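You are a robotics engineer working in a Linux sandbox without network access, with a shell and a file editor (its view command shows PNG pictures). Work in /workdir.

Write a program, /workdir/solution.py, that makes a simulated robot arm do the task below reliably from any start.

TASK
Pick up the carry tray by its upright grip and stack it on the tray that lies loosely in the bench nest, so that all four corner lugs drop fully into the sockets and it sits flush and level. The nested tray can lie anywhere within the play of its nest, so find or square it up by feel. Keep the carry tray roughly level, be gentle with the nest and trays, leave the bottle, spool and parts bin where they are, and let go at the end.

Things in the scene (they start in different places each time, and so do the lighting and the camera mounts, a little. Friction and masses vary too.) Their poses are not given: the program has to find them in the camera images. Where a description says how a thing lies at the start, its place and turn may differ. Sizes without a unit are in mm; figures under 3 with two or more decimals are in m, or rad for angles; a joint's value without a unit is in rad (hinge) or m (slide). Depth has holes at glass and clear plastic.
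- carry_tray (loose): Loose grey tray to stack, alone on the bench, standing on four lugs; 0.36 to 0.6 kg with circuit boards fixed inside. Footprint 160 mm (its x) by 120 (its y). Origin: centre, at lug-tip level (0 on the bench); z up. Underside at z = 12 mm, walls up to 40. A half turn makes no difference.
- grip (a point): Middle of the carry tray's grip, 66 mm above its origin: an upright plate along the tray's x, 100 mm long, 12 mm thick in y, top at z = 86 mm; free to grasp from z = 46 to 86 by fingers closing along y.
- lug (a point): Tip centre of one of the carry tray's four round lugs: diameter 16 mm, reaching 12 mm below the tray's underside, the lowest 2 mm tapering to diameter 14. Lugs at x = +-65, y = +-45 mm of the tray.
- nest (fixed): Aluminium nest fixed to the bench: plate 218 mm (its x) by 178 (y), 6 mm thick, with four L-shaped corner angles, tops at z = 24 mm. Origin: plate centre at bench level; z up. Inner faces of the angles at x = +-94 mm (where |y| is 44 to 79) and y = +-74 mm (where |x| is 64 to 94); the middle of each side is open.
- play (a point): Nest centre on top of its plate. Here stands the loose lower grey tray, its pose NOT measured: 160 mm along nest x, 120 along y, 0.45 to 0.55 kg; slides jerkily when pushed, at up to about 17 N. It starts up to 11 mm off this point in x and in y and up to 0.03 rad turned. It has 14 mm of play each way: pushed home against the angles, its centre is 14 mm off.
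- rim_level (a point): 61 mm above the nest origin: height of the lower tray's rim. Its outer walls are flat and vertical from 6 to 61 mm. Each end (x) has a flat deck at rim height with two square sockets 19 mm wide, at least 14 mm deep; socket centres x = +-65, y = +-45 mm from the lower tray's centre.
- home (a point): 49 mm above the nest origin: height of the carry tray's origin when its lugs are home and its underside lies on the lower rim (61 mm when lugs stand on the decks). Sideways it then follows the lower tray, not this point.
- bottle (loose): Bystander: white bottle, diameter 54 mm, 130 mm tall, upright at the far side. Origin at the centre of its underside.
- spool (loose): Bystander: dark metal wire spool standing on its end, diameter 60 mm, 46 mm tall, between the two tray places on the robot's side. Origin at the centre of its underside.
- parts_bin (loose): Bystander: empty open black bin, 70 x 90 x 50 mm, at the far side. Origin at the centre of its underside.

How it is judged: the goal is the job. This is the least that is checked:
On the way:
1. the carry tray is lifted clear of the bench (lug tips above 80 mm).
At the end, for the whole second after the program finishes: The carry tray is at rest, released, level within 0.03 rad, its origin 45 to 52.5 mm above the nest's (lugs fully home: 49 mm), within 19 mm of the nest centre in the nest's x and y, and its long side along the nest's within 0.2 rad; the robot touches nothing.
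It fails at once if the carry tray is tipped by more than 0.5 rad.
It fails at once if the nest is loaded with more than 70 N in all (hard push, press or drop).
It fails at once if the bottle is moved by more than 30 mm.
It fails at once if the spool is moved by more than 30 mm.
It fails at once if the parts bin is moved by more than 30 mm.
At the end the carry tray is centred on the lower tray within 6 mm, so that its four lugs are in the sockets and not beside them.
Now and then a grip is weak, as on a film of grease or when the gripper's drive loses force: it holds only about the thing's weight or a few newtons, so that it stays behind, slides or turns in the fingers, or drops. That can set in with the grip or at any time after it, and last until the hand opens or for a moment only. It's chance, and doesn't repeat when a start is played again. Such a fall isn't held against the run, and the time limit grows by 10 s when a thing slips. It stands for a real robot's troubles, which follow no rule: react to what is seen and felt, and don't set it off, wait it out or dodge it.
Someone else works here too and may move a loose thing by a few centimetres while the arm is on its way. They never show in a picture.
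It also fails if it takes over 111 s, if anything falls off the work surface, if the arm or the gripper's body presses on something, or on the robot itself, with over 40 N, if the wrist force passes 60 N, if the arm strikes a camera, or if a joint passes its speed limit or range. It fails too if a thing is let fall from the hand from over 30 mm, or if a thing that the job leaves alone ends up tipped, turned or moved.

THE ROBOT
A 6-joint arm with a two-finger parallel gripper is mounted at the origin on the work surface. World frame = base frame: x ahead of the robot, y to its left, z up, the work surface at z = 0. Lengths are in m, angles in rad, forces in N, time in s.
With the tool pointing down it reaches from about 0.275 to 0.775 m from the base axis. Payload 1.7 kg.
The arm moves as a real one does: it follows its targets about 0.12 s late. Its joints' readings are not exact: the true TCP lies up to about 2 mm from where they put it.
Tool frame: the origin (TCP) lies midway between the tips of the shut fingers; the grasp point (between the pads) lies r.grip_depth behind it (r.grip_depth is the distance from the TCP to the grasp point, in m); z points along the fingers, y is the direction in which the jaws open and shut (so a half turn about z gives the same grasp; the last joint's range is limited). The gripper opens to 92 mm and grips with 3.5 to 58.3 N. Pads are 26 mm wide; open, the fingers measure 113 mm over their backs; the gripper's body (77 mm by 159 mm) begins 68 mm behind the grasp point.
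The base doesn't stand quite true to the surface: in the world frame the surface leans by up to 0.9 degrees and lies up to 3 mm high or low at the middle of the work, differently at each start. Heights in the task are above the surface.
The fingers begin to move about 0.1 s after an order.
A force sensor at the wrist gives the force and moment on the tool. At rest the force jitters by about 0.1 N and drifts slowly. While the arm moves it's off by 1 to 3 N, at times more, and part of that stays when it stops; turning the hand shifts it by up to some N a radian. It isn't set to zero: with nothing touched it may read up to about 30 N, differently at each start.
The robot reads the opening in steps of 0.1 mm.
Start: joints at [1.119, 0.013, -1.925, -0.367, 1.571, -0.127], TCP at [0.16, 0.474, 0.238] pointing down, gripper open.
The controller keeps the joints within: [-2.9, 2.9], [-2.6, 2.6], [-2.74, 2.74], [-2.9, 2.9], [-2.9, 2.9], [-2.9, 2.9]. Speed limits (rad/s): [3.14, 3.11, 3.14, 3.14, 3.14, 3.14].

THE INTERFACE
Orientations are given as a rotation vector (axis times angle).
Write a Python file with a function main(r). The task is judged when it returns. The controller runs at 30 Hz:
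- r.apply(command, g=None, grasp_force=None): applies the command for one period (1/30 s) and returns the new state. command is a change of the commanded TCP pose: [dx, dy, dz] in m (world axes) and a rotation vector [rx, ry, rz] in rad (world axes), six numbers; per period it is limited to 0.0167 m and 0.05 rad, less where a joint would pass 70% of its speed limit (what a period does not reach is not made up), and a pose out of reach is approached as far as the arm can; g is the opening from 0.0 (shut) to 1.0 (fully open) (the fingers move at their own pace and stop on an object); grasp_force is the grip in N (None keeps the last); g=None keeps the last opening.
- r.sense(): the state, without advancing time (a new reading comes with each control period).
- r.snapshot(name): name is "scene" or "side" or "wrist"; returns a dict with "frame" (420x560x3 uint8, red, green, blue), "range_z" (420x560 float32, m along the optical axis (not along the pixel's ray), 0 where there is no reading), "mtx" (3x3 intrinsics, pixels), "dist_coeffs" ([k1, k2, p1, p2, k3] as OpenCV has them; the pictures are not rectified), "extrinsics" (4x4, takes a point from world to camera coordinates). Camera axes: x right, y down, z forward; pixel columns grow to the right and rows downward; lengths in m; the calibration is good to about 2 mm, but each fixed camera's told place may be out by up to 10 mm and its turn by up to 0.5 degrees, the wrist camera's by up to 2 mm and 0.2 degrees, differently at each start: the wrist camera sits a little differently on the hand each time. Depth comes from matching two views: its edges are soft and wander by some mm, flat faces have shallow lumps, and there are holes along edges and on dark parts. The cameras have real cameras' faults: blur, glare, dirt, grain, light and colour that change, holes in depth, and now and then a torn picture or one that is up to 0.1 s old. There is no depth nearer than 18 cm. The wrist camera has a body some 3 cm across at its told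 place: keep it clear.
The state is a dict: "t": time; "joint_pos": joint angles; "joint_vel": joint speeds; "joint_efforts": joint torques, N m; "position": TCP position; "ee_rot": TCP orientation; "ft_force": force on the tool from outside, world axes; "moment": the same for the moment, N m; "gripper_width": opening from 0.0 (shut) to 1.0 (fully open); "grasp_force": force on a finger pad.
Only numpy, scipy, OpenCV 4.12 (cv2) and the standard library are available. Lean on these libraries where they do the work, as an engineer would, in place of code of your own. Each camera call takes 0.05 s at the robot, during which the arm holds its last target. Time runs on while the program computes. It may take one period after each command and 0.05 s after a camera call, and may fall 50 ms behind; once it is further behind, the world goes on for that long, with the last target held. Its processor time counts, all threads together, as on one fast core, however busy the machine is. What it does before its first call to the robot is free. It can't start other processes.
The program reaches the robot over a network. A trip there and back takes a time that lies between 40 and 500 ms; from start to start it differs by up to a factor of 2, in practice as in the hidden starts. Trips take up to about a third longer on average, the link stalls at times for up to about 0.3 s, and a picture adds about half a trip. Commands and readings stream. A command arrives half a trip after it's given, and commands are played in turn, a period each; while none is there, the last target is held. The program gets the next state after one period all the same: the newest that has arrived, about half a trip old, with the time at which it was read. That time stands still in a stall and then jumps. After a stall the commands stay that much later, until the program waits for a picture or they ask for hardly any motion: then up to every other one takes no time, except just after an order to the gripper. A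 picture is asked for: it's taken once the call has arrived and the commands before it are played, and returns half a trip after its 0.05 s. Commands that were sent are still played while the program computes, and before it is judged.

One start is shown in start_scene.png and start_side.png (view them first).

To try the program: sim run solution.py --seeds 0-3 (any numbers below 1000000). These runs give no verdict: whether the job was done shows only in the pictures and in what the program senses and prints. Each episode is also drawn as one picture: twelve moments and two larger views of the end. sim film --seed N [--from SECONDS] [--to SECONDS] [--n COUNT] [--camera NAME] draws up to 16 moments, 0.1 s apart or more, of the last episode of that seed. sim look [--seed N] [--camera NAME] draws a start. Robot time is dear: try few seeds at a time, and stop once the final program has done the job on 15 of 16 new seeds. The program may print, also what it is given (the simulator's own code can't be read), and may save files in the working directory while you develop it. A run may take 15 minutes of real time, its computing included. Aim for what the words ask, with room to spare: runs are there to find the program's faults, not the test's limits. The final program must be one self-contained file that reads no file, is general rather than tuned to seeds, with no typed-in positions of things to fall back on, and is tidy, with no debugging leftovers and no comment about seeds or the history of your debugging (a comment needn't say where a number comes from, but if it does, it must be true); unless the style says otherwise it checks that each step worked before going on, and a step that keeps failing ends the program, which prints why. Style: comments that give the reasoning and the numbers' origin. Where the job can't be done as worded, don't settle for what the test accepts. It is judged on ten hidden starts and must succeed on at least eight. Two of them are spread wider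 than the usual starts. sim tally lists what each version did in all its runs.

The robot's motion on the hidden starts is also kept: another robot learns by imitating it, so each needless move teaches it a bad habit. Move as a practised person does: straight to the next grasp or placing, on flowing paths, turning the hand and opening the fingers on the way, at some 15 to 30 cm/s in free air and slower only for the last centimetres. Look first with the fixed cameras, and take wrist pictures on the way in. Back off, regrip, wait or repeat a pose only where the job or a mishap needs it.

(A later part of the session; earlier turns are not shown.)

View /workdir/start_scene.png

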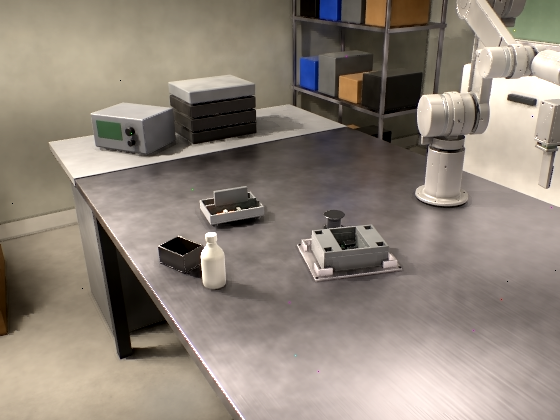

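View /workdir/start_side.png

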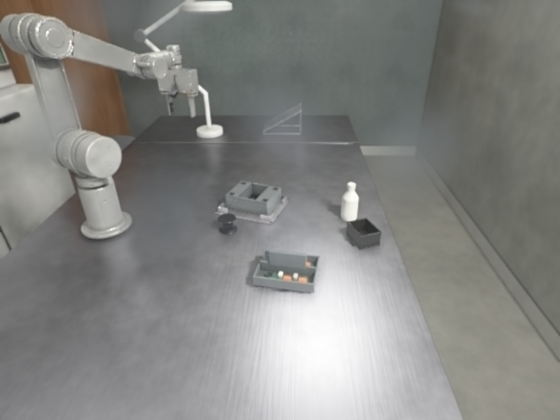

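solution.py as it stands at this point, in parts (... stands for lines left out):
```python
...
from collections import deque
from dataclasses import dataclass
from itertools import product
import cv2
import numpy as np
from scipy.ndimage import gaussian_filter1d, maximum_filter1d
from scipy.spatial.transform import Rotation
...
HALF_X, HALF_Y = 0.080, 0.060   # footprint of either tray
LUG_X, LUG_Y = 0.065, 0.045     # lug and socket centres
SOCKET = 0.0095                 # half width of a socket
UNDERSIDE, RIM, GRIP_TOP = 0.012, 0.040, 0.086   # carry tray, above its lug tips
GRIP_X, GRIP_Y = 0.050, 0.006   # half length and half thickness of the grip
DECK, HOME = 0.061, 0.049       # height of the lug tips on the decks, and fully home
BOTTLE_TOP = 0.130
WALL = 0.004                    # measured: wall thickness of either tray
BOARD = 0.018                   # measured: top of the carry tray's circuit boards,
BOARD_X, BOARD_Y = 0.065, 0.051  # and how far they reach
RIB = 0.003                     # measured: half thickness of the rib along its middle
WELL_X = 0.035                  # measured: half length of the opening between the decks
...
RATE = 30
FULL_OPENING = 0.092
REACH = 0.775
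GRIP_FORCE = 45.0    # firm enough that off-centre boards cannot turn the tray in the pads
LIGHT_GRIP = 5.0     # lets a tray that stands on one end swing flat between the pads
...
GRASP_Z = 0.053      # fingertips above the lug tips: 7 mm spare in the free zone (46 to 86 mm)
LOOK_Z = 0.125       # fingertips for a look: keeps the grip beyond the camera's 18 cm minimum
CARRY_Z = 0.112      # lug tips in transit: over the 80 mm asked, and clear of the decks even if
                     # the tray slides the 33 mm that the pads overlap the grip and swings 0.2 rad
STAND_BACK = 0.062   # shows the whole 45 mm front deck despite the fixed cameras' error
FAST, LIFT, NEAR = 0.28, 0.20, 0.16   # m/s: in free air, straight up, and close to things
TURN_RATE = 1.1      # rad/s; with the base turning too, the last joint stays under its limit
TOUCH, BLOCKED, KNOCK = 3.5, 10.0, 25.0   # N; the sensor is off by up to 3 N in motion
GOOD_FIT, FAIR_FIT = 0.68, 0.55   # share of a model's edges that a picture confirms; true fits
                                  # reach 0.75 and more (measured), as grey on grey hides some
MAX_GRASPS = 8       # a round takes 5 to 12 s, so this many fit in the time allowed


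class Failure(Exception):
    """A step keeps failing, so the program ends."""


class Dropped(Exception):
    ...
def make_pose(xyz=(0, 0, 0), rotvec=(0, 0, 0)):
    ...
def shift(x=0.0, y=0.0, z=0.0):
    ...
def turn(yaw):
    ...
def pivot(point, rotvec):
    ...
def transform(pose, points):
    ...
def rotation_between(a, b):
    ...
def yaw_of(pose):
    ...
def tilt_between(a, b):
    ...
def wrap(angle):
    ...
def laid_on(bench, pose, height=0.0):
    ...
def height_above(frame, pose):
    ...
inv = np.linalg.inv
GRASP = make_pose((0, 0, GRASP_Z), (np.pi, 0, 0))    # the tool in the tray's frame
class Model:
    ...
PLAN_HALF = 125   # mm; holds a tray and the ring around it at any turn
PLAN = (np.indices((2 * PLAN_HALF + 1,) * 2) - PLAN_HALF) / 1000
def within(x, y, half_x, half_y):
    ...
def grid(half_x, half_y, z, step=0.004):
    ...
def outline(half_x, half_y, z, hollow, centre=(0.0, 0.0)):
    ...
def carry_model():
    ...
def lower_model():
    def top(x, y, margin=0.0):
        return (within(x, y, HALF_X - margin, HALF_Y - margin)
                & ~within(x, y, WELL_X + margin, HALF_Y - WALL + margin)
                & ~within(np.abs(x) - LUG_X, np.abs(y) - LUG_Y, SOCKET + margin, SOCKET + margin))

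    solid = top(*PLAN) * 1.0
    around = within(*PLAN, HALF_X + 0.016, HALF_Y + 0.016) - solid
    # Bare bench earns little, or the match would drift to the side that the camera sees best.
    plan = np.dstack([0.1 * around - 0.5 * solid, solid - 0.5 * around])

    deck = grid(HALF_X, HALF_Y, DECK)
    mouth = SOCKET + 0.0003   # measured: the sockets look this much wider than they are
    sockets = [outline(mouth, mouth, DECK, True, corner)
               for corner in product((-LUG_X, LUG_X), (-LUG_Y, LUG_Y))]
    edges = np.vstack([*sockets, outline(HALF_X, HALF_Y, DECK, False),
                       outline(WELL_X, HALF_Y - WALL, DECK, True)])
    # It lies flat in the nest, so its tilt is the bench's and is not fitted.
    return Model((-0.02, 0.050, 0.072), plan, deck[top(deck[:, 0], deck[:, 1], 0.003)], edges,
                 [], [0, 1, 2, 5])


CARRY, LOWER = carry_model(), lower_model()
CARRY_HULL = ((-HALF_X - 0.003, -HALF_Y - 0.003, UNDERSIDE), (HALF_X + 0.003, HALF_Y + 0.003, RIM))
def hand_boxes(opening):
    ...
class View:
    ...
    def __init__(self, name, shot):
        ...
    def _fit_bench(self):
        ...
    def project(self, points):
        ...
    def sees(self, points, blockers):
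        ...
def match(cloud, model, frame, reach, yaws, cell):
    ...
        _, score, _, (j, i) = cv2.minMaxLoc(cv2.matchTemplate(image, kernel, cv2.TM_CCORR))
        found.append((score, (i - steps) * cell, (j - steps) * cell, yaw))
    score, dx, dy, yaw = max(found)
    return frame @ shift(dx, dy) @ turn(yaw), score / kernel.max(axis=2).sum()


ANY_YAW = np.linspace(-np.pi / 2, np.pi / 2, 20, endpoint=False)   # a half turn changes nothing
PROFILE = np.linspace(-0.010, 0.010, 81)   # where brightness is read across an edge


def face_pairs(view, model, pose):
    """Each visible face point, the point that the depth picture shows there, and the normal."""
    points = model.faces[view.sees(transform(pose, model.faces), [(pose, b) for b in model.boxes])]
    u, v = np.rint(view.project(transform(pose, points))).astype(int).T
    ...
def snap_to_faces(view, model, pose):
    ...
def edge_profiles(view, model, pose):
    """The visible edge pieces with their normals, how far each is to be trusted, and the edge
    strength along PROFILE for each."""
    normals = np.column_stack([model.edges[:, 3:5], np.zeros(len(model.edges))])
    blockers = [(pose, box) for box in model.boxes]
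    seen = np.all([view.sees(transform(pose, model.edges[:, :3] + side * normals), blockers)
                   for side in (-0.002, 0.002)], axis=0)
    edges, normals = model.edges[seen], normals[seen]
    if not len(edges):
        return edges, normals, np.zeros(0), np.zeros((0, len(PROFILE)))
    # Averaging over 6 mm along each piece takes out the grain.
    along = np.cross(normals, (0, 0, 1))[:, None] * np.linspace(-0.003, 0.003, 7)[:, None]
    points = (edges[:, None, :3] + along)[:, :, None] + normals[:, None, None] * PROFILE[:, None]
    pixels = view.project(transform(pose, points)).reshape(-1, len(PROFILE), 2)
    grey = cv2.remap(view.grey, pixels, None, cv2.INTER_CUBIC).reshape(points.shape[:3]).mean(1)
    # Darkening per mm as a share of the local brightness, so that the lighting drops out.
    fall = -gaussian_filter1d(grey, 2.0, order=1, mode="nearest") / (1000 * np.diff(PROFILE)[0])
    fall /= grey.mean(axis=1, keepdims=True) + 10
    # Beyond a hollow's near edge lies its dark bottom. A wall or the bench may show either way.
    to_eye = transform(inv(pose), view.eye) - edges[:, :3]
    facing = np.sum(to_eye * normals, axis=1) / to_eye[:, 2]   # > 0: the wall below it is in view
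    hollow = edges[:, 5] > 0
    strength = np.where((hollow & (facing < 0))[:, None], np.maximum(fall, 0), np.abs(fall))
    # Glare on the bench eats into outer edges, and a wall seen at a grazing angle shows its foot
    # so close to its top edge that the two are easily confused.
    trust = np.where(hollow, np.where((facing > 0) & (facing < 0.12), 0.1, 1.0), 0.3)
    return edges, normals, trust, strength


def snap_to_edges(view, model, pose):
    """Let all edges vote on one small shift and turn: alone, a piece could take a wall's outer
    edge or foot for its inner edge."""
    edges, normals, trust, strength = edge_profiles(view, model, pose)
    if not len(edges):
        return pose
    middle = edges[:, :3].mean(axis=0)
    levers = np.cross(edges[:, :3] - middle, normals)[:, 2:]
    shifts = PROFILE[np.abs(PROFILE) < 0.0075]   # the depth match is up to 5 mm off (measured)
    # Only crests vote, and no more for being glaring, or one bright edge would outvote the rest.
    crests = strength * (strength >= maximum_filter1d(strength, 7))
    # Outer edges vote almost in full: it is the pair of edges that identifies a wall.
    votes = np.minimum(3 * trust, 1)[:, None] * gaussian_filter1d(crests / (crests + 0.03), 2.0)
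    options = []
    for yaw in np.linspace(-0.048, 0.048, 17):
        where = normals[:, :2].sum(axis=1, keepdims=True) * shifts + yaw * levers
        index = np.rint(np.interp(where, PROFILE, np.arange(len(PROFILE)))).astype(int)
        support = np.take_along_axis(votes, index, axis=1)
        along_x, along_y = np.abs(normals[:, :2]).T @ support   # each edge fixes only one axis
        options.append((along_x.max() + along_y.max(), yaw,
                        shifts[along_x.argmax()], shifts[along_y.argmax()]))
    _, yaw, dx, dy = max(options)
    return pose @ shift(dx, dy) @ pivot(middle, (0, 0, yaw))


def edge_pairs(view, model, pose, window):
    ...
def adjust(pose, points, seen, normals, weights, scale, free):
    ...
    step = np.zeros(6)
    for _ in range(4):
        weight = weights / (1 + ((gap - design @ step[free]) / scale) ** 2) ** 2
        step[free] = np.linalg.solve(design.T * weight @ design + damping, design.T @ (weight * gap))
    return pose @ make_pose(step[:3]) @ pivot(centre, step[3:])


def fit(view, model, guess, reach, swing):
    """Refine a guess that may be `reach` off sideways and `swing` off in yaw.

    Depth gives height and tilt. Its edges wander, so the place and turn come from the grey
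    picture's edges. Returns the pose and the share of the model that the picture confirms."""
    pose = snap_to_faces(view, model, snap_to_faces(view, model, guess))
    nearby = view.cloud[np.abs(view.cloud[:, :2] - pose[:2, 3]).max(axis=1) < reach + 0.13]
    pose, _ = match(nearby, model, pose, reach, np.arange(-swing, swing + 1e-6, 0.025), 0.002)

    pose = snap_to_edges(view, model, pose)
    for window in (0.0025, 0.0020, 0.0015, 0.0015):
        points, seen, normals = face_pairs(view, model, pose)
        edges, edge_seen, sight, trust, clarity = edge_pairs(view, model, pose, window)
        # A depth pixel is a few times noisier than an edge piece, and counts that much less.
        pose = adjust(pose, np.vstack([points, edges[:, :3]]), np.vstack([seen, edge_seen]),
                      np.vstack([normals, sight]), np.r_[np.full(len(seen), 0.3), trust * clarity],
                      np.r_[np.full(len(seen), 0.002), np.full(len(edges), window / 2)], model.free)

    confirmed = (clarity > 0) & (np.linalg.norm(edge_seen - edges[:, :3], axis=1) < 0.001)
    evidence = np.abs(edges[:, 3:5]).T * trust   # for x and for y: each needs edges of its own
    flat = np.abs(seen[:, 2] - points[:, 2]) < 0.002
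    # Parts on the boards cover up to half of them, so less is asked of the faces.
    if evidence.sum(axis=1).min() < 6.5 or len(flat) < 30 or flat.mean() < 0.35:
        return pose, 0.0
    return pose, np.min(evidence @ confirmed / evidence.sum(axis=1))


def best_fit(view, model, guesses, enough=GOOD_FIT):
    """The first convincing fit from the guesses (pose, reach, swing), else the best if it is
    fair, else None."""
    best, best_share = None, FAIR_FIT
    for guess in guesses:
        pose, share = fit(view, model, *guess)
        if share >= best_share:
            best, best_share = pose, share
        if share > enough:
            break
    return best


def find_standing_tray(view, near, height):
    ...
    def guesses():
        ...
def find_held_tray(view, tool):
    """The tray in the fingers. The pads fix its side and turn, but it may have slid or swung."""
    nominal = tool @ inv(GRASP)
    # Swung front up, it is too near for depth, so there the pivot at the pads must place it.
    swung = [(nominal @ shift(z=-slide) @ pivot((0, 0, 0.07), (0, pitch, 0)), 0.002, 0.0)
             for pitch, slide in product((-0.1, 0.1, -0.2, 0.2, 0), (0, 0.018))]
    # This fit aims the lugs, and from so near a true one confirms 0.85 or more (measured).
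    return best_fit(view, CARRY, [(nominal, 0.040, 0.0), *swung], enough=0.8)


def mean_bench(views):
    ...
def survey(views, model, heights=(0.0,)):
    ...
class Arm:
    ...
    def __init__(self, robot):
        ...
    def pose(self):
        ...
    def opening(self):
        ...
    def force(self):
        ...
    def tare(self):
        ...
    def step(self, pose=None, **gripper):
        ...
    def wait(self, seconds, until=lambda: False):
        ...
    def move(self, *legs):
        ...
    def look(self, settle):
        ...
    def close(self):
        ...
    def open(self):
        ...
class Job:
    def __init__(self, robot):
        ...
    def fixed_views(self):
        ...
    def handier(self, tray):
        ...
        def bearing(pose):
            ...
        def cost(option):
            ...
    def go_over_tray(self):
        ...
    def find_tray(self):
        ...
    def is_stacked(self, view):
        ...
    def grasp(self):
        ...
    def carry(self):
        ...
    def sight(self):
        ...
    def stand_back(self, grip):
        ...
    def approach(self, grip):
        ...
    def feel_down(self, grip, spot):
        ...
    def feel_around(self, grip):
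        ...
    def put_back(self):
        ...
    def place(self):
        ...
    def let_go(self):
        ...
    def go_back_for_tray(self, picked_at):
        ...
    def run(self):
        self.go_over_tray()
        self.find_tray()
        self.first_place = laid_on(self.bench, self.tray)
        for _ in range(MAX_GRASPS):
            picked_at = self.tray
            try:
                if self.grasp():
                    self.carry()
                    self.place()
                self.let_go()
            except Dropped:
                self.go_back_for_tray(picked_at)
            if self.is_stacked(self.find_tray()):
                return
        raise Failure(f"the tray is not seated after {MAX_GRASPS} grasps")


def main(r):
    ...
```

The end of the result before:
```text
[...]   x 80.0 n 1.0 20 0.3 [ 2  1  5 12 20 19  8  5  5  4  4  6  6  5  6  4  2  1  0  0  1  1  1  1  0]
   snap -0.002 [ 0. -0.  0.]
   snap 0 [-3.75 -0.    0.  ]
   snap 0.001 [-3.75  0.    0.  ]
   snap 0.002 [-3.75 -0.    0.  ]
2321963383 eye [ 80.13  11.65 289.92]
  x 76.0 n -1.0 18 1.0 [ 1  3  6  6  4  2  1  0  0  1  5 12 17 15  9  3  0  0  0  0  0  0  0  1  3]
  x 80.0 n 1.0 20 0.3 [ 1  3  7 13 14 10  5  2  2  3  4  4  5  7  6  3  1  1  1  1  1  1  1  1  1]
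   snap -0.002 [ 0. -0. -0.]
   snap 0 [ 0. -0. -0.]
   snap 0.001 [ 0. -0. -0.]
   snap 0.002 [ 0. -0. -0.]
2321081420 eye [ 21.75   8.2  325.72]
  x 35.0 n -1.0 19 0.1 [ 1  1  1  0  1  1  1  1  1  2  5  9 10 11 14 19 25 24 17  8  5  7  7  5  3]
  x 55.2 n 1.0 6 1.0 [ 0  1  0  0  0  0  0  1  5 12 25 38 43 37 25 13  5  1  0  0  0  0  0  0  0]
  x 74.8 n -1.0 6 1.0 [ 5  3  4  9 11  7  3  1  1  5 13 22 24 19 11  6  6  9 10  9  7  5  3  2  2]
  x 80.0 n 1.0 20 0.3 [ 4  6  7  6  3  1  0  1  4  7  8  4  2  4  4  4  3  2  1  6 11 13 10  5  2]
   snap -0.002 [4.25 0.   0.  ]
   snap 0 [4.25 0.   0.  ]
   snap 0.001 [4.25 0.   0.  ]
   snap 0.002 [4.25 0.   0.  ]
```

```bash
cd /workdir; python3 - <<'E'
s=open('solution.py').read()
def rep(a,b):
    global s
    assert s.count(a)==1,a
    s=s.replace(a,b)
def between(a,b,new):
    global s
    i=s.index(a); j=s.index(b,i); s=s[:i]+new+s[j:]
rep("PROFILE = np.linspace(-0.010, 0.010, 81)","PROFILE = np.linspace(-0.007, 0.007, 57)")
rep("shifts = PROFILE[np.abs(PROFILE) < 0.0075]   # the depth match is up to 5 mm off (measured)","shifts = PROFILE[np.abs(PROFILE) < 0.005]   # the depth match is up to 3.5 mm off (measured)")
rep("    # Outer edges vote almost in full: it is the pair of edges that identifies a wall.\n    votes = np.minimum(3 * trust, 1)[:, None] * gaussian","    votes = np.sqrt(trust)[:, None] * gaussian")
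between("    to_eye = transform","\n\ndef snap_to_edges",'''    hollow = edges[:, 5] > 0
    near_side = np.sum((transform(inv(pose), view.eye) - edges[:, :3]) * normals, axis=1) < 0
    strength = np.where((hollow & near_side)[:, None], np.maximum(fall, 0), np.abs(fall))
    trust = np.where(hollow, 1.0, 0.3)   # Glare on the bench eats into outer edges.
    return edges, normals, trust, strength
''')
rep('''    edges = np.vstack([*sockets, outline(HALF_X, HALF_Y, DECK, False),
                       outline(WELL_X, HALF_Y - WALL, DECK, True)])
''','''    # The well's end wall is seen at a grazing angle, so its foot could pass for its top edge.
    well = outline(WELL_X, HALF_Y - WALL, DECK, True)
    edges = np.vstack([*sockets, outline(HALF_X, HALF_Y, DECK, False), well[well[:, 3] == 0]])
''')
open('solution.py','w').write(s)
E
export OPENBLAS_NUM_THREADS=1; ls data/run_* | grep -v -e 2671446653 -e 2769878934 -e 2780959213 | xargs -P4 -n4 python3 dev/stress.py | grep -v survey | sed 's/depth-match.*//'
```

```text
data/run_2849215159.pkl
   stand q 0.93-0.93 vs run [ 0.  -0.  -0.1] spread [0. 0. 0.] 
   held  q 0.65-0.65 vs run [-5.5 -0.1  1.5] spread [0. 0. 0.] 
   lower q 0.95-0.95 vs run [-0.   0.  -0.1] spread [0. 0. 0.] 
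   held  q 0.60-0.69 vs run [-5.4  0.1 -0.3] spread [0.1 0.  0.5] 
   lower q 0.96-0.96 vs run [ 0.   0.  -0.3] spread [0. 0. 0.] 
   stand q 0.94-0.94 vs run [0.  0.  0.9] spread [0.  0.  0.2] 
data/run_2856453918.pkl
   stand q 0.92-0.92 vs run [0.  0.  0.5] spread [0. 0. 0.] 
   held  q 0.42-0.51 vs run [-15.4  -0.    1.6] spread [0.3 0.  0.8] 
   lower q 0.77-0.80 vs run [-0.  -0.1  0.4] spread [0. 0. 0.] 
   stand q 0.89-0.89 vs run [0.  0.  0.5] spread [0.  0.  0.1] 
   held  q 0.97-0.98 vs run [-0.  -0.   0.1] spread [0.  0.  0.1] 
   lower q 0.96-0.96 vs run [-0.   0.  -0.3] spread [0. 0. 0.] 
   stand q 0.95-0.95 vs run [-0.   0.   0.5] spread [0.  0.  0.1] 
data/run_2321545034.pkl
   stand q 0.90-0.90 vs run [ 0.  -0.  -1.3] spread [0. 0. 0.] 
   held  q 0.97-0.98 vs run [ 0.   0.  -0.4] spread [0. 0. 0.] 
   lower q 0.98-0.98 vs run [ 0.  0. -0.] spread [0. 0. 0.] 
   stand q 0.86-0.86 vs run [-0.   0.   0.6] spread [0.  0.  0.1] 
data/run_2321963383.pkl
   stand q 0.25-0.95 vs run [ 0.  -0.  -0.9] spread [4.  0.  1.3] 
   held  q 0.85-0.85 vs run [-0.  -0.  -0.4] spread [0. 0. 0.] 
   lower q 1.00-1.00 vs run [ 0.  0. -0.] spread [0. 0. 0.] 
   stand q 0.86-0.87 vs run [-0.1  3.7  1.7] spread [0. 0. 0.] 
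data/run_2324545767.pkl
   stand q 0.84-0.85 vs run [ 0.  -0.   0.6] spread [0. 0. 0.] 
   held  q 1.00-1.00 vs run [-0.   0.  -0.3] spread [0. 0. 0.] 
   lower q 0.90-0.90 vs run [ 0.   0.  -0.1] spread [0. 0. 0.] 
   stand q 0.97-0.97 vs run [ 0.   0.  -0.3] spread [0. 0. 0.] 
data/run_2541736265.pkl
   stand q 0.87-0.87 vs run [-0.   0.  -0.8] spread [0. 0. 0.] 
   held  q 1.00-1.00 vs run [-0.  -0.   0.8] spread [0. 0. 0.] 
   lower q 0.98-0.98 vs run [-0.  -0.   0.2] spread [0. 0. 0.] 
   stand q 0.95-0.95 vs run [-0.   0.   0.7] spread [0.  0.  0.2] 
data/run_2130058159.pkl
   stand q 0.85-0.85 vs run [ 0.2 -0.  -2.2] spread [0. 0. 0.] 
   held  q 0.99-1.00 vs run [0.8 0.  0.3] spread [0.1 0.  0.1] 
   lower q 0.90-0.90 vs run [-0.1 -0.1  2.1] spread [0. 0. 0.] 
   stand q 0.98-0.98 vs run [ 0.3  0.  -0.1] spread [0. 0. 0.] 
data/run_2130782531.pkl
   stand q 0.99-0.99 vs run [ 0.2  0.  -0. ] spread [0. 0. 0.] 
   held  q 0.99-1.00 vs run [ 0.4  0.  -0.2] spread [0. 0. 0.] 
   lower q 0.87-0.87 vs run [ 1.3 -0.9 16.5] spread [0. 0. 0.] 
   stand q 0.91-0.91 vs run [ 0.2  0.  -0.7] spread [0. 0. 0.] 
data/run_2137748213.pkl
   stand q 0.95-0.95 vs run [-0.3  0.  -0.1] spread [0. 0. 0.] 
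   stand q 1.00-1.00 vs run [ 0.  -0.  -0.2] spread [0.  0.  0.1] 
   held  q 0.92-0.93 vs run [ 0.7  0.1 -0.9] spread [0.  0.  0.1] 
   lower q 0.95-0.95 vs run [ 0.1 -0.   0. ] spread [0. 0. 0.] 
   stand q 0.92-0.92 vs run [ 0.2  0.  -0.9] spread [0. 0. 0.] 
data/run_2321081420.pkl
   stand q 0.99-0.99 vs run [ 0.   0.  -0.5] spread [0. 0. 0.] 
   held  q 0.96-0.96 vs run [-0.   0.  -0.2] spread [0. 0. 0.] 
   lower q 0.80-0.80 vs run [-0. -0.  0.] spread [0. 0. 0.] 
   stand q 0.92-0.92 vs run [-0.   0.  -0.6] spread [0. 0. 0.] 
data/run_2552059310.pkl
   stand q 0.80-0.80 vs run [-0.  -0.   0.7] spread [0. 0. 0.] 
   held  q 0.93-0.93 vs run [-0.   0.   0.5] spread [0.  0.  0.1] 
   lower q 0.98-0.98 vs run [ 3.  -3.5 -0.2] spread [0. 0. 0.] 
   held  q 0.98-0.98 vs run [-0.1  0.   0.5] spread [0.  0.  0.1] 
   lower q 0.96-0.96 vs run [ 3.  -3.5  0.1] spread [0.  0.  0.3] 
   stand q 0.87-0.87 vs run [-0.   0.   0.2] spread [0. 0. 0.] 
data/run_2583620284.pkl
   stand q 0.91-0.91 vs run [-0.3  0.  -2.4] spread [0. 0. 0.] 
   stand q 0.82-0.82 vs run [ 0.  0. -0.] spread [0. 0. 0.] 
   stand q 0.89-0.89 vs run [ 0.  -0.  -0.8] spread [0.  0.  0.1] 
   stand q 0.90-0.90 vs run [ 0.  -0.   0.6] spread [0. 0. 0.] 
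   held  q 0.99-0.99 vs run [-0.  -0.   0.7] spread [0. 0. 0.] 
   lower q 0.98-0.98 vs run [ 0.   0.  -0.2] spread [0. 0. 0.] 
   stand q 0.94-0.94 vs run [0.  0.  0.5] spread [0. 0. 0.] 
data/run_2664499542.pkl
   stand q 0.90-0.90 vs run [ 0.2 -0.   0.5] spread [0. 0. 0.] 
   stand q 0.79-0.79 vs run [0.  0.  0.1] spread [0. 0. 0.] 
   held  q 0.97-0.97 vs run [-0.  -0.  -0.2] spread [0.  0.  0.1] 
   lower q 0.97-0.97 vs run [ 0. -0.  0.] spread [0. 0. 0.] 
   stand q 0.88-0.89 vs run [-0.   0.   0.2] spread [0. 0. 0.] 
data/run_2847947669.pkl
   stand q 0.85-0.85 vs run [-0.   0.   0.6] spread [0. 0. 0.] 
   held  q 0.94-0.95 vs run [-0.2 -0.   0.6] spread [0. 0. 0.] 
   lower q 0.92-0.92 vs run [ 0. -0.  0.] spread [0. 0. 0.] 
   stand q 0.95-0.95 vs run [-0.3  0.   0.8] spread [0. 0. 0.]
```

```bash
cd /workdir; python3 - <<'E'
s=open('solution.py').read()
def rep(a,b):
    global s
    assert s.count(a)==1,a
    s=s.replace(a,b)
i=s.index("def fit("); j=s.index("    for window in"); k=s.index("def best_fit(")
head=s[i:j]; body=s[j:k]
s=s[:i]+'''def polish(view, model, pose):
    """Fit faces and edges together. Returns the pose and the share of edges that it confirms."""
'''+body+'''def fit(view, model, guess, reach, swing):
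    """Refine a guess that may be `reach` off sideways and `swing` off in yaw.

    Depth gives height, tilt and a first place. Its edges wander, so the final place and turn come
    from the grey picture's edges. Returns the pose and the share of edges that it confirms."""
    pose = snap_to_faces(view, model, snap_to_faces(view, model, guess))
    nearby = view.cloud[np.abs(view.cloud[:, :2] - pose[:2, 3]).max(axis=1) < reach + 0.13]
    pose, _ = match(nearby, model, pose, reach, np.arange(-swing, swing + 1e-6, 0.025), 0.002)
    pose, share = polish(view, model, snap_to_edges(view, model, pose))
    if 0 < share < SURE_FIT:   # The likeliest mistake is to be one wall's thickness off.
        others = [polish(view, model, pose @ shift(WALL * x, WALL * y))
                  for x, y in ((1, 0), (-1, 0), (0, 1), (0, -1))]
        pose, share = max([(pose, share), *others], key=lambda result: result[1])
    return pose, share


'''+s[k:]
i=s.index("GOOD_FIT, FAIR_FIT"); j=s.index("MAX_GRASPS")
s=s[:i]+"""# Share of a model's edges that a picture confirms. True fits reach 0.75 to 1 (measured), as grey
# on grey hides some edges.
SURE_FIT, GOOD_FIT, FAIR_FIT = 0.78, 0.68, 0.55
"""+s[j:]
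rep("enough=0.8)","enough=SURE_FIT)")
rep("    # This fit aims the lugs, and from so near a true one confirms 0.85 or more (measured).\n","    # This fit aims the lugs, so it is worth trying every guess unless one is beyond doubt.\n")
open('solution.py','w').write(s)
E
export OPENBLAS_NUM_THREADS=1; ls data/run_* | grep -v -e 2671446653 -e 2769878934 -e 2780959213 | xargs -P4 -n4 python3 dev/stress.py | grep -v survey | sed 's/depth-match.*//' | grep -v 'spread \[0. *0. *0.[0-9]*\]'  | grep -v pkl; OPENBLAS_NUM_THREADS=1 python3 dev/stress.py data/run_2849215159.pkl data/run_2321963383.pkl| sed 's/depth-match.*//'; cat solution.py
```

```text
   held  q 0.51-0.51 vs run [-15.4   3.5  12.6] spread [0.1 0.  0.7] 
   held  q 0.99-1.00 vs run [0.8 0.  0.3] spread [0.1 0.  0.1] 
data/run_2849215159.pkl
   survey lower [ -4.4   0.8 -28. ] carry [29.2  8.6 -5. ] 0.36
   stand q 0.93-0.93 vs run [ 0.  -0.  -0.1] spread [0. 0. 0.] 
   held  q 0.97-0.97 vs run [ 0.  -0.   1.1] spread [0. 0. 0.] 
   lower q 0.94-0.94 vs run [-0.  -0.   0.1] spread [0. 0. 0.] 
   held  q 0.94-0.95 vs run [-0. -0.  1.] spread [0. 0. 0.] 
   lower q 0.95-0.95 vs run [ 0.   0.  -0.2] spread [0. 0. 0.] 
   stand q 0.94-0.94 vs run [0.  0.  0.9] spread [0.  0.  0.2] 
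data/run_2321963383.pkl
   survey lower [-2.2 -1.5  3.7] carry [ -3.5  -0.2 -11.9] 0.28
   stand q 0.95-0.95 vs run [ 0.  -0.  -0.9] spread [0. 0. 0.] 
   held  q 0.85-0.86 vs run [-0.  -0.  -0.4] spread [0. 0. 0.] 
   lower q 1.00-1.00 vs run [ 0.  0. -0.] spread [0. 0. 0.] 
   stand q 0.85-0.86 vs run [-0.1  3.7  1.7] spread [0. 0. 0.] 
"""Stack the carry tray on the loose tray in the bench nest.

A 16 mm lug in a 19 mm socket leaves 1.5 mm each way (2.5 mm with its taper), less than the
errors of the arm and of any camera mount. So the program works from coarse to fine:

1. The fixed cameras find both trays to a centimetre or two.
2. A wrist picture on the way down finds the carry tray for the grasp.
3. Just short of the nest, ONE wrist picture shows the held tray and the lower tray's sockets.
   The errors of arm and camera mount are the same for both, and drop out of the difference.
4. The last centimetres go by feel: the hand gives way to side forces, tells deck from seat by
   the height at which it meets resistance, and feels around for the sockets if it must.
5. A picture after letting go checks the result. A tray that slipped is picked up again.

Poses are 4x4 matrices in the world frame; units are m, rad, N and s. Sizes come from the task
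description unless marked "measured" (read off wrist pictures or force readings).
"""
from collections import deque
from dataclasses import dataclass
from itertools import product

import cv2
import numpy as np
from scipy.ndimage import gaussian_filter1d, maximum_filter1d
from scipy.spatial.transform import Rotation

cv2.setNumThreads(1)  # All threads' time is charged, so more of them gain nothing.

# ---- The things
HALF_X, HALF_Y = 0.080, 0.060   # footprint of either tray
LUG_X, LUG_Y = 0.065, 0.045     # lug and socket centres
SOCKET = 0.0095                 # half width of a socket
UNDERSIDE, RIM, GRIP_TOP = 0.012, 0.040, 0.086   # carry tray, above its lug tips
GRIP_X, GRIP_Y = 0.050, 0.006   # half length and half thickness of the grip
DECK, HOME = 0.061, 0.049       # height of the lug tips on the decks, and fully home
BOTTLE_TOP = 0.130
WALL = 0.004                    # measured: wall thickness of either tray
BOARD = 0.018                   # measured: top of the carry tray's circuit boards,
BOARD_X, BOARD_Y = 0.065, 0.051  # and how far they reach
RIB = 0.003                     # measured: half thickness of the rib along its middle
WELL_X = 0.035                  # measured: half length of the opening between the decks

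# ---- The robot
RATE = 30
FULL_OPENING = 0.092
REACH = 0.775
GRIP_FORCE = 45.0    # firm enough that off-centre boards cannot turn the tray in the pads
LIGHT_GRIP = 5.0     # lets a tray that stands on one end swing flat between the pads

# ---- The plan
GRASP_Z = 0.053      # fingertips above the lug tips: 7 mm spare in the free zone (46 to 86 mm)
LOOK_Z = 0.125       # fingertips for a look: keeps the grip beyond the camera's 18 cm minimum
CARRY_Z = 0.112      # lug tips in transit: over the 80 mm asked, and clear of the decks even if
                     # the tray slides the 33 mm that the pads overlap the grip and swings 0.2 rad
STAND_BACK = 0.062   # shows the whole 45 mm front deck despite the fixed cameras' error
FAST, LIFT, NEAR = 0.28, 0.20, 0.16   # m/s: in free air, straight up, and close to things
TURN_RATE = 1.1      # rad/s; with the base turning too, the last joint stays under its limit
TOUCH, BLOCKED, KNOCK = 3.5, 10.0, 25.0   # N; the sensor is off by up to 3 N in motion
# Share of a model's edges that a picture confirms. True fits reach 0.75 to 1 (measured), as grey
# on grey hides some edges.
SURE_FIT, GOOD_FIT, FAIR_FIT = 0.78, 0.68, 0.55
MAX_GRASPS = 8       # a round takes 5 to 12 s, so this many fit in the time allowed


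class Failure(Exception):
    """A step keeps failing, so the program ends."""


class Dropped(Exception):
    """The tray has left the fingers."""


# ---------------------------------------------------------------- geometry

def make_pose(xyz=(0, 0, 0), rotvec=(0, 0, 0)):
    pose = np.eye(4)
    pose[:3, :3] = Rotation.from_rotvec(rotvec).as_matrix()
    pose[:3, 3] = xyz
    return pose


def shift(x=0.0, y=0.0, z=0.0):
    return make_pose((x, y, z))


def turn(yaw):
    return make_pose(rotvec=(0, 0, yaw))


def pivot(point, rotvec):
    """A rotation about an axis through `point`."""
    return make_pose(point, rotvec) @ make_pose(-np.asarray(point))


def transform(pose, points):
    return points @ pose[:3, :3].T + pose[:3, 3]


def rotation_between(a, b):
    """Rotation vector, in world axes, that takes pose a to pose b."""
    return Rotation.from_matrix(b[:3, :3] @ a[:3, :3].T).as_rotvec()


def yaw_of(pose):
    return np.arctan2(pose[1, 0], pose[0, 0])


def tilt_between(a, b):
    return np.arccos(np.clip(a[:3, 2] @ b[:3, 2], -1, 1))


def wrap(angle):
    return (angle + np.pi) % (2 * np.pi) - np.pi


def laid_on(bench, pose, height=0.0):
    """The pose with the same place and turn that lies level at `height` above the bench."""
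    local = inv(bench) @ pose
    return bench @ shift(local[0, 3], local[1, 3], height) @ turn(yaw_of(local))


def height_above(frame, pose):
    return (pose[:3, 3] - frame[:3, 3]) @ frame[:3, 2]


inv = np.linalg.inv
GRASP = make_pose((0, 0, GRASP_Z), (np.pi, 0, 0))    # the tool in the tray's frame


# ---------------------------------------------------------------- tray models

@dataclass
class Model:
    """What a camera can see of a tray, in the tray's own frame."""
    bands: tuple        # heights that divide a point cloud into layers
    plan: np.ndarray    # per place in PLAN and per layer: how much a point there speaks for the tray
    faces: np.ndarray   # points on upward faces
    edges: np.ndarray   # short edge pieces: x, y, z, normal x, normal y, borders a hollow (0/1)
    boxes: list         # solid parts that can hide others, as (low corner, high corner)
    free: list          # which of x, y, z, roll, pitch, yaw a fit may change


PLAN_HALF = 125   # mm; holds a tray and the ring around it at any turn
PLAN = (np.indices((2 * PLAN_HALF + 1,) * 2) - PLAN_HALF) / 1000


def within(x, y, half_x, half_y):
    return (np.abs(x) < half_x) & (np.abs(y) < half_y)


def grid(half_x, half_y, z, step=0.004):
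    x, y = np.meshgrid(*(np.linspace(-h, h, int(2 * h / step) + 1) for h in (half_x, half_y)))
    return np.column_stack([x.ravel(), y.ravel(), np.full(x.size, z)])


def outline(half_x, half_y, z, hollow, centre=(0.0, 0.0)):
    """Edge pieces about 6 mm apart around a rectangle; normals point off the top face."""
    pieces = []
    for axis, side in product((0, 1), (-1, 1)):
        across, along = ((half_x, half_y), (half_y, half_x))[axis]
        along -= 0.005   # corners are blurred
        for t in np.linspace(-along, along, int(along / 0.003) + 2):
            point, normal = np.zeros(2), np.zeros(2)
            point[axis], point[1 - axis] = side * across, t
            normal[axis] = -side if hollow else side
            pieces.append([*(point + centre), z, *normal, hollow])
    return np.array(pieces)


def carry_model():
    body = within(*PLAN, HALF_X, HALF_Y) * 1.0
    ring = within(*PLAN, HALF_X + 0.016, HALF_Y + 0.016) - body
    grip = within(*PLAN, GRIP_X, GRIP_Y + 0.002) * 1.0
    # The grip is small but is what tells this tray from all else, so it counts five-fold.
    plan = np.dstack([0.3 * ring - body, body - ring - grip, 6 * grip - body - ring])

    boards = grid(BOARD_X - 0.003, BOARD_Y - 0.003, BOARD)
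    faces = np.vstack([boards[np.abs(boards[:, 1]) > 2 * GRIP_Y],
                       outline(HALF_X - WALL / 2, HALF_Y - WALL / 2, RIM, False)[:, :3],
                       grid(GRIP_X - 0.006, 0.002, GRIP_TOP)])
    # A rib under the grip divides the tray into two bays.
    bay = (HALF_Y - WALL - RIB) / 2
    bays = [outline(HALF_X - WALL, bay, RIM, True, (0, side * (RIB + bay))) for side in (-1, 1)]
    edges = np.vstack([*bays, outline(HALF_X, HALF_Y, RIM, False),
                       outline(GRIP_X - 0.005, GRIP_Y, GRIP_TOP, False)])
    edges = edges[(edges[:, 2] < GRIP_TOP) | (edges[:, 3] == 0)]   # the grip's ends are rounded
    return Model((-0.2, 0.009, 0.054, 0.100), plan, faces, edges,
                 [((-GRIP_X, -GRIP_Y, RIM), (GRIP_X, GRIP_Y, GRIP_TOP - 0.001))], list(range(6)))


def lower_model():
    def top(x, y, margin=0.0):
        return (within(x, y, HALF_X - margin, HALF_Y - margin)
                & ~within(x, y, WELL_X + margin, HALF_Y - WALL + margin)
                & ~within(np.abs(x) - LUG_X, np.abs(y) - LUG_Y, SOCKET + margin, SOCKET + margin))

    solid = top(*PLAN) * 1.0
    around = within(*PLAN, HALF_X + 0.016, HALF_Y + 0.016) - solid
    # Bare bench earns little, or the match would drift to the side that the camera sees best.
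    plan = np.dstack([0.1 * around - 0.5 * solid, solid - 0.5 * around])

    deck = grid(HALF_X, HALF_Y, DECK)
    mouth = SOCKET + 0.0003   # measured: the sockets look this much wider than they are
    sockets = [outline(mouth, mouth, DECK, True, corner)
               for corner in product((-LUG_X, LUG_X), (-LUG_Y, LUG_Y))]
    # The well's end wall is seen at a grazing angle, so its foot could pass for its top edge.
    well = outline(WELL_X, HALF_Y - WALL, DECK, True)
    edges = np.vstack([*sockets, outline(HALF_X, HALF_Y, DECK, False), well[well[:, 3] == 0]])
    # It lies flat in the nest, so its tilt is the bench's and is not fitted.
    return Model((-0.02, 0.050, 0.072), plan, deck[top(deck[:, 0], deck[:, 1], 0.003)], edges,
                 [], [0, 1, 2, 5])


CARRY, LOWER = carry_model(), lower_model()
CARRY_HULL = ((-HALF_X - 0.003, -HALF_Y - 0.003, UNDERSIDE), (HALF_X + 0.003, HALF_Y + 0.003, RIM))


def hand_boxes(opening):
    """Fingers and gripper body in the tool frame, a little oversize."""
    inner, outer = opening / 2, opening / 2 + 0.016
    return [((-0.016, inner, -0.08), (0.016, outer, 0.002)),
            ((-0.016, -outer, -0.08), (0.016, -inner, 0.002)),
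            ((-0.041, -0.082, -0.14), (0.041, 0.082, -0.072))]


# ---------------------------------------------------------------- perception

class View:
    """One picture as a point cloud and a grey image, with the bench plane seen in it."""
    _rays = {}

    def __init__(self, name, shot):
        self.mtx, self.extrinsics = shot["mtx"], shot["extrinsics"]
        self.camera = inv(self.extrinsics)
        self.eye = self.camera[:3, 3]
        self.grey = cv2.cvtColor(shot["frame"], cv2.COLOR_RGB2GRAY).astype(np.float32)
        self.dist = np.asarray(shot["dist_coeffs"], float)
        depth = shot["range_z"]
        if name not in self._rays:
            pixels = np.dstack(np.indices(depth.shape, np.float32)[::-1]).reshape(-1, 1, 2)
            rays = cv2.undistortPoints(pixels, self.mtx, self.dist)
            self._rays[name] = cv2.convertPointsToHomogeneous(rays).reshape(*depth.shape, 3)
        self.xyz = cv2.transform(self._rays[name] * depth[..., None], self.camera[:3])
        self.valid = depth > 0
        # Only the bench in front of the arm matters, out to a tray's length beyond its reach.
        x, y, z = np.moveaxis(self.xyz, 2, 0)
        self.cloud = self.xyz[self.valid & (x > 0.1) & (x * x + y * y < (REACH + 0.13) ** 2)
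                              & (z > -0.04) & (z < 0.22)]
        self.bench = self._fit_bench()
        self.blockers = []   # (pose, box) of whatever is known to stand in the line of sight

    def _fit_bench(self):
        points = self.cloud[::11].astype(float)
        design = np.column_stack([points[:, :2], np.ones(len(points))])
        plane = np.zeros(3)
        for band in (0.030, 0.012, 0.006, 0.004):   # from the worst lean down to the noise
            near = np.abs(points[:, 2] - design @ plane) < band
            if near.sum() < 200:
                return None
            plane = np.linalg.lstsq(design[near], points[near, 2], rcond=None)[0]
        return make_pose((0, 0, plane[2]), (plane[1], -plane[0], 0))

    def project(self, points):
        """Pixels of world points. Only used with the wrist camera, whose lens is distortion-free."""
        pixels = transform(self.extrinsics, points) @ self.mtx.T
        return (pixels[..., :2] / pixels[..., 2:]).astype(np.float32)

    def sees(self, points, blockers):
        """Which points are in the picture with no box between them and the camera."""
        pixels = self.project(points)
        seen = np.all((pixels > 1) & (pixels < np.array(self.grey.shape[::-1]) - 2), axis=1)
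        for pose, box in self.blockers + blockers:
            to_box = inv(pose)
            eye = transform(to_box, self.eye)
            cuts = (np.array(box)[:, None] - eye) / (transform(to_box, points) - eye + 1e-12)
            enter, leave = cuts.min(0).max(1), cuts.max(0).min(1)
            seen &= ~((enter < leave) & (enter < 1) & (leave > 0))
        return seen


def match(cloud, model, frame, reach, yaws, cell):
    """Slide the model over a height map of the cloud, within `reach` of the frame's origin.

    Returns the best pose and its score as a share of a perfect, fully seen tray's."""
    half = int(PLAN_HALF / 1000 / cell)
    steps = int(reach / cell)
    size = 2 * (half + steps) + 1
    points = transform(inv(frame), cloud)
    cells = np.rint(points[:, :2] / cell).astype(int) + half + steps
    keep = np.all((cells >= 0) & (cells < size), axis=1) & (points[:, 2] < model.bands[-1])
    heights = np.full((size, size), -np.inf)
    np.maximum.at(heights, tuple(cells[keep].T), points[keep, 2])
    image = np.dstack([(heights > low) & (heights <= high) for low, high
                       in zip(model.bands, model.bands[1:])]).astype(np.float32)
    # Blurred to the cell size first, or turns that line up with the cells would score best.
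    plan = cv2.GaussianBlur(model.plan.astype(np.float32), (0, 0), 400 * cell)
    found = []
    for yaw in yaws:
        warp = cv2.getRotationMatrix2D((PLAN_HALF, PLAN_HALF), np.degrees(yaw), 0.001 / cell)
        warp[:, 2] += half - PLAN_HALF
        kernel = cv2.warpAffine(plan, warp, (2 * half + 1,) * 2)
        _, score, _, (j, i) = cv2.minMaxLoc(cv2.matchTemplate(image, kernel, cv2.TM_CCORR))
        found.append((score, (i - steps) * cell, (j - steps) * cell, yaw))
    score, dx, dy, yaw = max(found)
    return frame @ shift(dx, dy) @ turn(yaw), score / kernel.max(axis=2).sum()
< truncated lines 321-626 >
...ly is wrong.
        if (np.linalg.norm(self.pose[:3, 3] - self.target[:3, 3]) > 0.004
                or np.linalg.norm(rotation_between(self.pose, self.target)) > 0.02):
            self.wait(0.6)
            self.target = self.pose
        tool = view.camera @ self.tool_in_camera
        view.blockers = [(tool, box) for box in hand_boxes(self.opening)]
        return view, tool

    def close(self):
        """Grip; True if the pads press with their full force on something as thick as the grip."""
        self.step(g=0.0, grasp_force=GRIP_FORCE)
        pressing = self.wait(1.6, lambda: self.state["grasp_force"] > 0.8 * GRIP_FORCE)
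        self.holding = pressing and abs(self.opening - 2 * GRIP_Y) < 0.004
        return self.holding

    def open(self):
        self.holding = False
        self.step(g=1.0)
        if not self.wait(2.0, lambda: self.opening > 2 * GRIP_Y + 0.006):
            raise Failure("the gripper does not open")


# ---------------------------------------------------------------- the job

class Job:
    def __init__(self, robot):
        self.robot = robot
        self.arm = Arm(robot)
        for _ in range(3):
            views = self.fixed_views()
            if views:
                self.tray, self.lower = survey(views, CARRY), survey(views, LOWER)
                if self.tray is not None and self.lower is not None:
                    break
        else:
            raise Failure("the fixed cameras do not show both trays")
        self.bench = mean_bench(views)
        self.first_place = self.tray
        # The wrist camera is on the hand's +x side. With +x pointing away from the base, standing
        # back for the look keeps the tray on the near side, away from the bottle.
        if self.lower[:2, 0] @ self.lower[:2, 3] < 0:
            self.lower = self.lower @ turn(np.pi)
        # Whatever else reaches up towards the carrying height (the bottle).
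        points = np.vstack([view.cloud for view in views])
        x, y, z = transform(inv(self.tray), points).T
        self.tall = points[(z > 0.085) & (z < 0.15) & ~within(x, y, HALF_X, HALF_Y), :2]

    def fixed_views(self):
        views = [View(name, self.robot.snapshot(name)) for name in ("scene", "side")]
        return [view for view in views if view.bench is not None]

    def handier(self, tray):
        """Of the tray's two half turns, the one that needs less turning on the way to it and then
        to the nest, with the last joint (which makes up yaw less bearing) well within 2.9 rad."""
        hand = self.arm.target

        def bearing(pose):
            return np.arctan2(pose[1, 3], pose[0, 3])

        def cost(option):
            fetch = wrap(yaw_of(option) - yaw_of(hand))
            bring = wrap(yaw_of(self.lower) - yaw_of(option))
            at_tray = wrap(yaw_of(hand) - bearing(hand)) + fetch + bearing(hand) - bearing(option)
            at_nest = at_tray + bring + bearing(option) - bearing(self.lower)
            return 0.5 * abs(fetch) + abs(bring) + 10 * max(abs(at_tray), abs(at_nest), 2.4)

        return min(tray, tray @ turn(np.pi), key=cost)

    def go_over_tray(self):
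        over = shift(z=LOOK_Z - GRASP_Z) @ self.handier(self.tray) @ GRASP
        legs = [(over, FAST)]
        if self.arm.target[2, 3] > over[2, 3] + 0.05:   # curve down into the grasping direction
            legs = [(shift(z=0.04) @ over, FAST), (over, NEAR)]
        if not self.arm.move(*legs):
            raise Failure("the way to the carry tray is blocked")

    def find_tray(self):
        """Measure the carry tray from above: it may have been moved since it was last seen."""
        for attempt in range(4):
            if attempt == 2:   # Not here: ask the fixed cameras, and look from higher up.
                views = self.fixed_views()
                rough = survey(views, CARRY, (0.0, 0.03, DECK)) if views else None
                self.tray = laid_on(self.bench, self.tray if rough is None else rough, DECK)
                self.go_over_tray()
            view, _ = self.arm.look(0.15)
            tray = find_standing_tray(view, self.tray, height_above(self.bench, self.tray))
            if tray is not None:
                self.tray, self.bench = tray, view.bench
                return view
        raise Failure("the wrist camera cannot find the carry tray")

    def is_stacked(self, view):
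        """Level at home height over the lower tray, the lugs are either in the sockets or, shifted
        38 mm or more lengthwise, in the well and past the end; then a deck would stick out."""
        offset = inv(self.lower) @ self.tray
        x, y, z = transform(inv(self.tray), view.cloud).T
        beyond_ends = within(x, y, HALF_X + 0.04, HALF_Y) & (np.abs(x) > HALF_X + 0.008)
        deck_pixels = np.sum(beyond_ends & (np.abs(z - UNDERSIDE) < 0.003))
        return (abs(height_above(self.bench, self.tray) - HOME) < 0.003
                and tilt_between(self.bench, self.tray) < 0.025
                and np.hypot(*offset[:2, 3]) < 0.02 and abs(offset[1, 0]) < 0.15
                and deck_pixels < 100)   # about 1.3 cm^2

    def grasp(self):
        """The fingers stay wide open until they are past the grip's top, as it may yet be moved."""
        if tilt_between(self.bench, self.tray) > 0.9:
            raise Failure("the carry tray has tipped over")
        self.tray = self.handier(self.tray)
        tool = self.tray @ GRASP
        above = self.tray @ shift(z=GRIP_TOP + 0.012 - GRASP_Z) @ GRASP
        if self.arm.move((above, NEAR), (tool, NEAR)) and self.arm.close():
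            return True
        print("no firm hold on the grip")
        return False

    def carry(self):
        """Lift straight up past the spool's height, then on to just short of the nest."""
        start = laid_on(self.bench, self.tray)
        end = self.lower @ shift(x=-STAND_BACK)
        way = np.linspace(start[:2, 3], end[:2, 3], 20)
        gaps = np.linalg.norm(self.tall[:, None] - way, axis=2).min(axis=1)
        # The tray sweeps 10 cm around its centre, and the bottle may have been moved by 4 cm.
        crowded = np.sum(gaps < 0.14) > 20
        height = BOTTLE_TOP + 0.025 if crowded else CARRY_Z
        for extra in (0.0, 0.04):   # A knock most likely means that the tray hangs low.
            lift = height + extra + GRASP_Z - height_above(self.bench, self.arm.target)
            legs = [(shift(z=max(lift, 0.03)) @ self.arm.target, LIFT),
                    (end @ shift(z=height + extra) @ GRASP, FAST)]
            if crowded:
                legs.append((end @ shift(z=CARRY_Z + extra) @ GRASP, NEAR))
            if self.arm.move(*legs):
                return
        raise Failure("the way to the nest is blocked")

    def sight(self):
        """Measure both trays in one picture. Returns the tool's pose in the held tray's frame,
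        or None if the tray hangs so askew that it cannot be made out."""
        misses = 0
        for attempt in range(6):
            view, tool = self.arm.look(0.3)
            tray = find_held_tray(view, tool)
            if tray is None:
                misses += 1
                if misses == 2:   # One bad picture proves nothing.
                    return None
                continue
            view.blockers.append((tray, CARRY_HULL))
            lower = best_fit(view, LOWER, [(laid_on(view.bench, self.lower), 0.040, 0.2)])
            if lower is not None:
                self.tray, self.lower, self.bench = tray, lower, view.bench
                return inv(tray) @ tool
            if attempt % 2:   # The tray may be hiding the sockets.
                self.arm.move((shift(*(-0.025 * self.lower[:3, 0])) @ self.arm.target, NEAR))
        raise Failure("the wrist camera cannot make out the sockets")

    def stand_back(self, grip):
        """Rise clear of the decks and hold the tray level where the camera sees the sockets."""
        self.arm.move((shift(z=0.015) @ self.arm.target, NEAR),
                      (self.lower @ shift(-STAND_BACK, 0, CARRY_Z) @ grip, NEAR))

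    def approach(self, grip):
        """Curve in and down until the lug tips are 5 mm above the sockets."""
        return self.arm.move((self.lower @ shift(z=DECK + 0.019) @ grip, NEAR),
                             (self.lower @ shift(z=DECK + 0.005) @ grip, 0.06))

    def feel_down(self, grip, spot):
        """Lower the tray at `spot` (the lower tray's supposed pose) until it is borne.

        Returns True if that happens at home height, False if the lugs are stopped above it."""
        arm = self.arm
        height = height_above(spot, arm.target @ inv(grip))
        give, speed, pushes = np.zeros(2), 0.015, deque(maxlen=3)
        for _ in range(8 * RATE):
            felt = height_above(spot, arm.pose @ inv(grip))
            force = spot[:3, :3].T @ arm.force
            pushes.append(force[2])
            push = min(pushes)   # three readings in a row, so a jolt is not taken for contact
            if felt < HOME + 0.003 and push > TOUCH or felt < HOME - 0.004:
                return True   # Too deep without a push means it slid: the last look will tell.
            if push > BLOCKED:
                return False
            # Readings come late, so the target's lead on them is what bounds a press (the arm
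            # gives about 5 N/mm, measured): 4 mm past the decks until the lugs are known to be
            # in, then 8 mm in the sockets, and 2 mm past home.
            if felt > DECK - 0.0015:
                floor = min(felt, DECK) - 0.004
            else:
                floor = max(felt - 0.008, min(felt, HOME) - 0.002)
            speed = min(speed + 0.005, 0.025, 6 * max(height - floor, 0.0))
            height -= speed / RATE
            if felt < DECK + 0.001:
                # Follow the push of the tapers and socket walls rather than shove the lower
                # tray; 0.3 mm/s per N is slow enough to be stable with half a second's delay.
                side = force[:2] - np.clip(force[:2], -TOUCH, TOUCH)
                give = np.clip(give + 0.0003 * side / RATE, -0.003, 0.003)
            arm.step(spot @ shift(*give, height) @ grip)
        return False

    def feel_around(self, grip):
        """Tap in a ring around the aimed spot. The tapers catch within 2.5 mm, so steps of 3 mm
        leave no gaps. Hopping, not dragging, leaves the loose lower tray where it is."""
        spot, clear = self.lower, shift(z=DECK + 0.003) @ grip
        for x, y in ((1, 0), (1, 1), (0, 1), (-1, 1), (-1, 0), (-1, -1), (0, -1), (1, -1)):
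            last, spot = spot, self.lower @ shift(0.003 * x, 0.003 * y)
            self.arm.move((last @ clear, 0.04), (spot @ clear, 0.04))
            self.arm.wait(1.0, lambda: self.arm.force[2] < TOUCH)
            if self.feel_down(grip, spot):
                return

    def put_back(self):
        """A tray that swings in the fingers cannot be steered. Stand it where it came from, which
        is flat and free, low end first; a light grip then lets it swing level."""
        print("the tray hangs askew in the fingers: putting it down for a fresh grip")
        arm, spot = self.arm, self.handier(self.first_place)
        height = 0.07   # the most it can hang down: 33 mm slid, and 0.5 rad swung at the lugs
        if not arm.move((shift(z=0.025) @ arm.target, NEAR),
                        (spot @ shift(z=CARRY_Z + 0.025) @ GRASP, LIFT),
                        (spot @ shift(z=height) @ GRASP, NEAR)):
            raise Failure("the way back to the bench is blocked")
        arm.wait(0.5)
        arm.tare()
        for _ in range(12 * RATE):
            felt = height_above(spot, arm.pose @ inv(GRASP))
            sliding = arm.force[2] > BLOCKED and arm.state["grasp_force"] < 2 * LIGHT_GRIP
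            if sliding or felt < 0.001:
                return
            # A 6 mm lead on the readings bounds the press to some 30 N until the grip eases.
            height = np.clip(felt - 0.006, height - 0.025 / RATE, height)
            arm.step(spot @ shift(z=height) @ GRASP,
                     grasp_force=LIGHT_GRIP if arm.force[2] > TOUCH else None)

    def place(self):
        """Seat the tray; failing that, leave it standing for a fresh grip."""
        swings = misses = 0
        while True:
            grip = self.sight()
            # Beyond 0.25 rad, a hand tilted to match would spoil the view of the sockets.
            if grip is None or tilt_between(grip, GRASP) > 0.25:
                return self.put_back()
            if tilt_between(self.tray, self.lower) > 0.05:
                swings += 1
                if swings == 2:   # It hangs freely.
                    return self.put_back()
                print("the tray has swung in the fingers: tilting the hand to level it")
            elif self.approach(grip) and self.feel_down(grip, self.lower):
                return None
            else:
                misses += 1
                if misses == 2:
                    print("the lugs met the decks again: feeling for the sockets")
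                    return self.feel_around(grip)
                # Most likely one of the trays has moved since the picture.
                print("the lugs met the decks: looking again")
            self.stand_back(grip)

    def let_go(self):
        """Open, and rise along the fingers to where the camera can check the tray."""
        below = self.arm.target @ inv(GRASP)
        self.tray = laid_on(self.bench, below, height_above(self.bench, below))
        self.arm.open()
        self.arm.move((self.arm.target @ shift(z=GRASP_Z - LOOK_Z - 0.005), LIFT))

    def go_back_for_tray(self, picked_at):
        """The tray lies about below where the hand was when it felt the loss."""
        print("the tray slipped out of the fingers")
        self.arm.step(g=1.0)
        below = laid_on(self.bench, self.arm.pose)
        if np.linalg.norm(below[:2, 3] - picked_at[:2, 3]) < 0.02:   # It stayed behind.
            self.tray = picked_at
            self.go_over_tray()
        else:   # It may have come down on the lower tray or the spool, so stay high.
            self.tray = below
            self.arm.move((below @ shift(z=DECK + LOOK_Z - GRASP_Z) @ GRASP, NEAR))

    def run(self):
        self.go_over_tray()
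        self.find_tray()
        self.first_place = laid_on(self.bench, self.tray)
        for _ in range(MAX_GRASPS):
            picked_at = self.tray
            try:
                if self.grasp():
                    self.carry()
                    self.place()
                self.let_go()
            except Dropped:
                self.go_back_for_tray(picked_at)
            if self.is_stacked(self.find_tray()):
                return
        raise Failure(f"the tray is not seated after {MAX_GRASPS} grasps")


def main(r):
    try:
        Job(r).run()
        print("stacked: the carry tray sits level at home height")
    except Failure as reason:
        print(f"gave up: {reason}")
```

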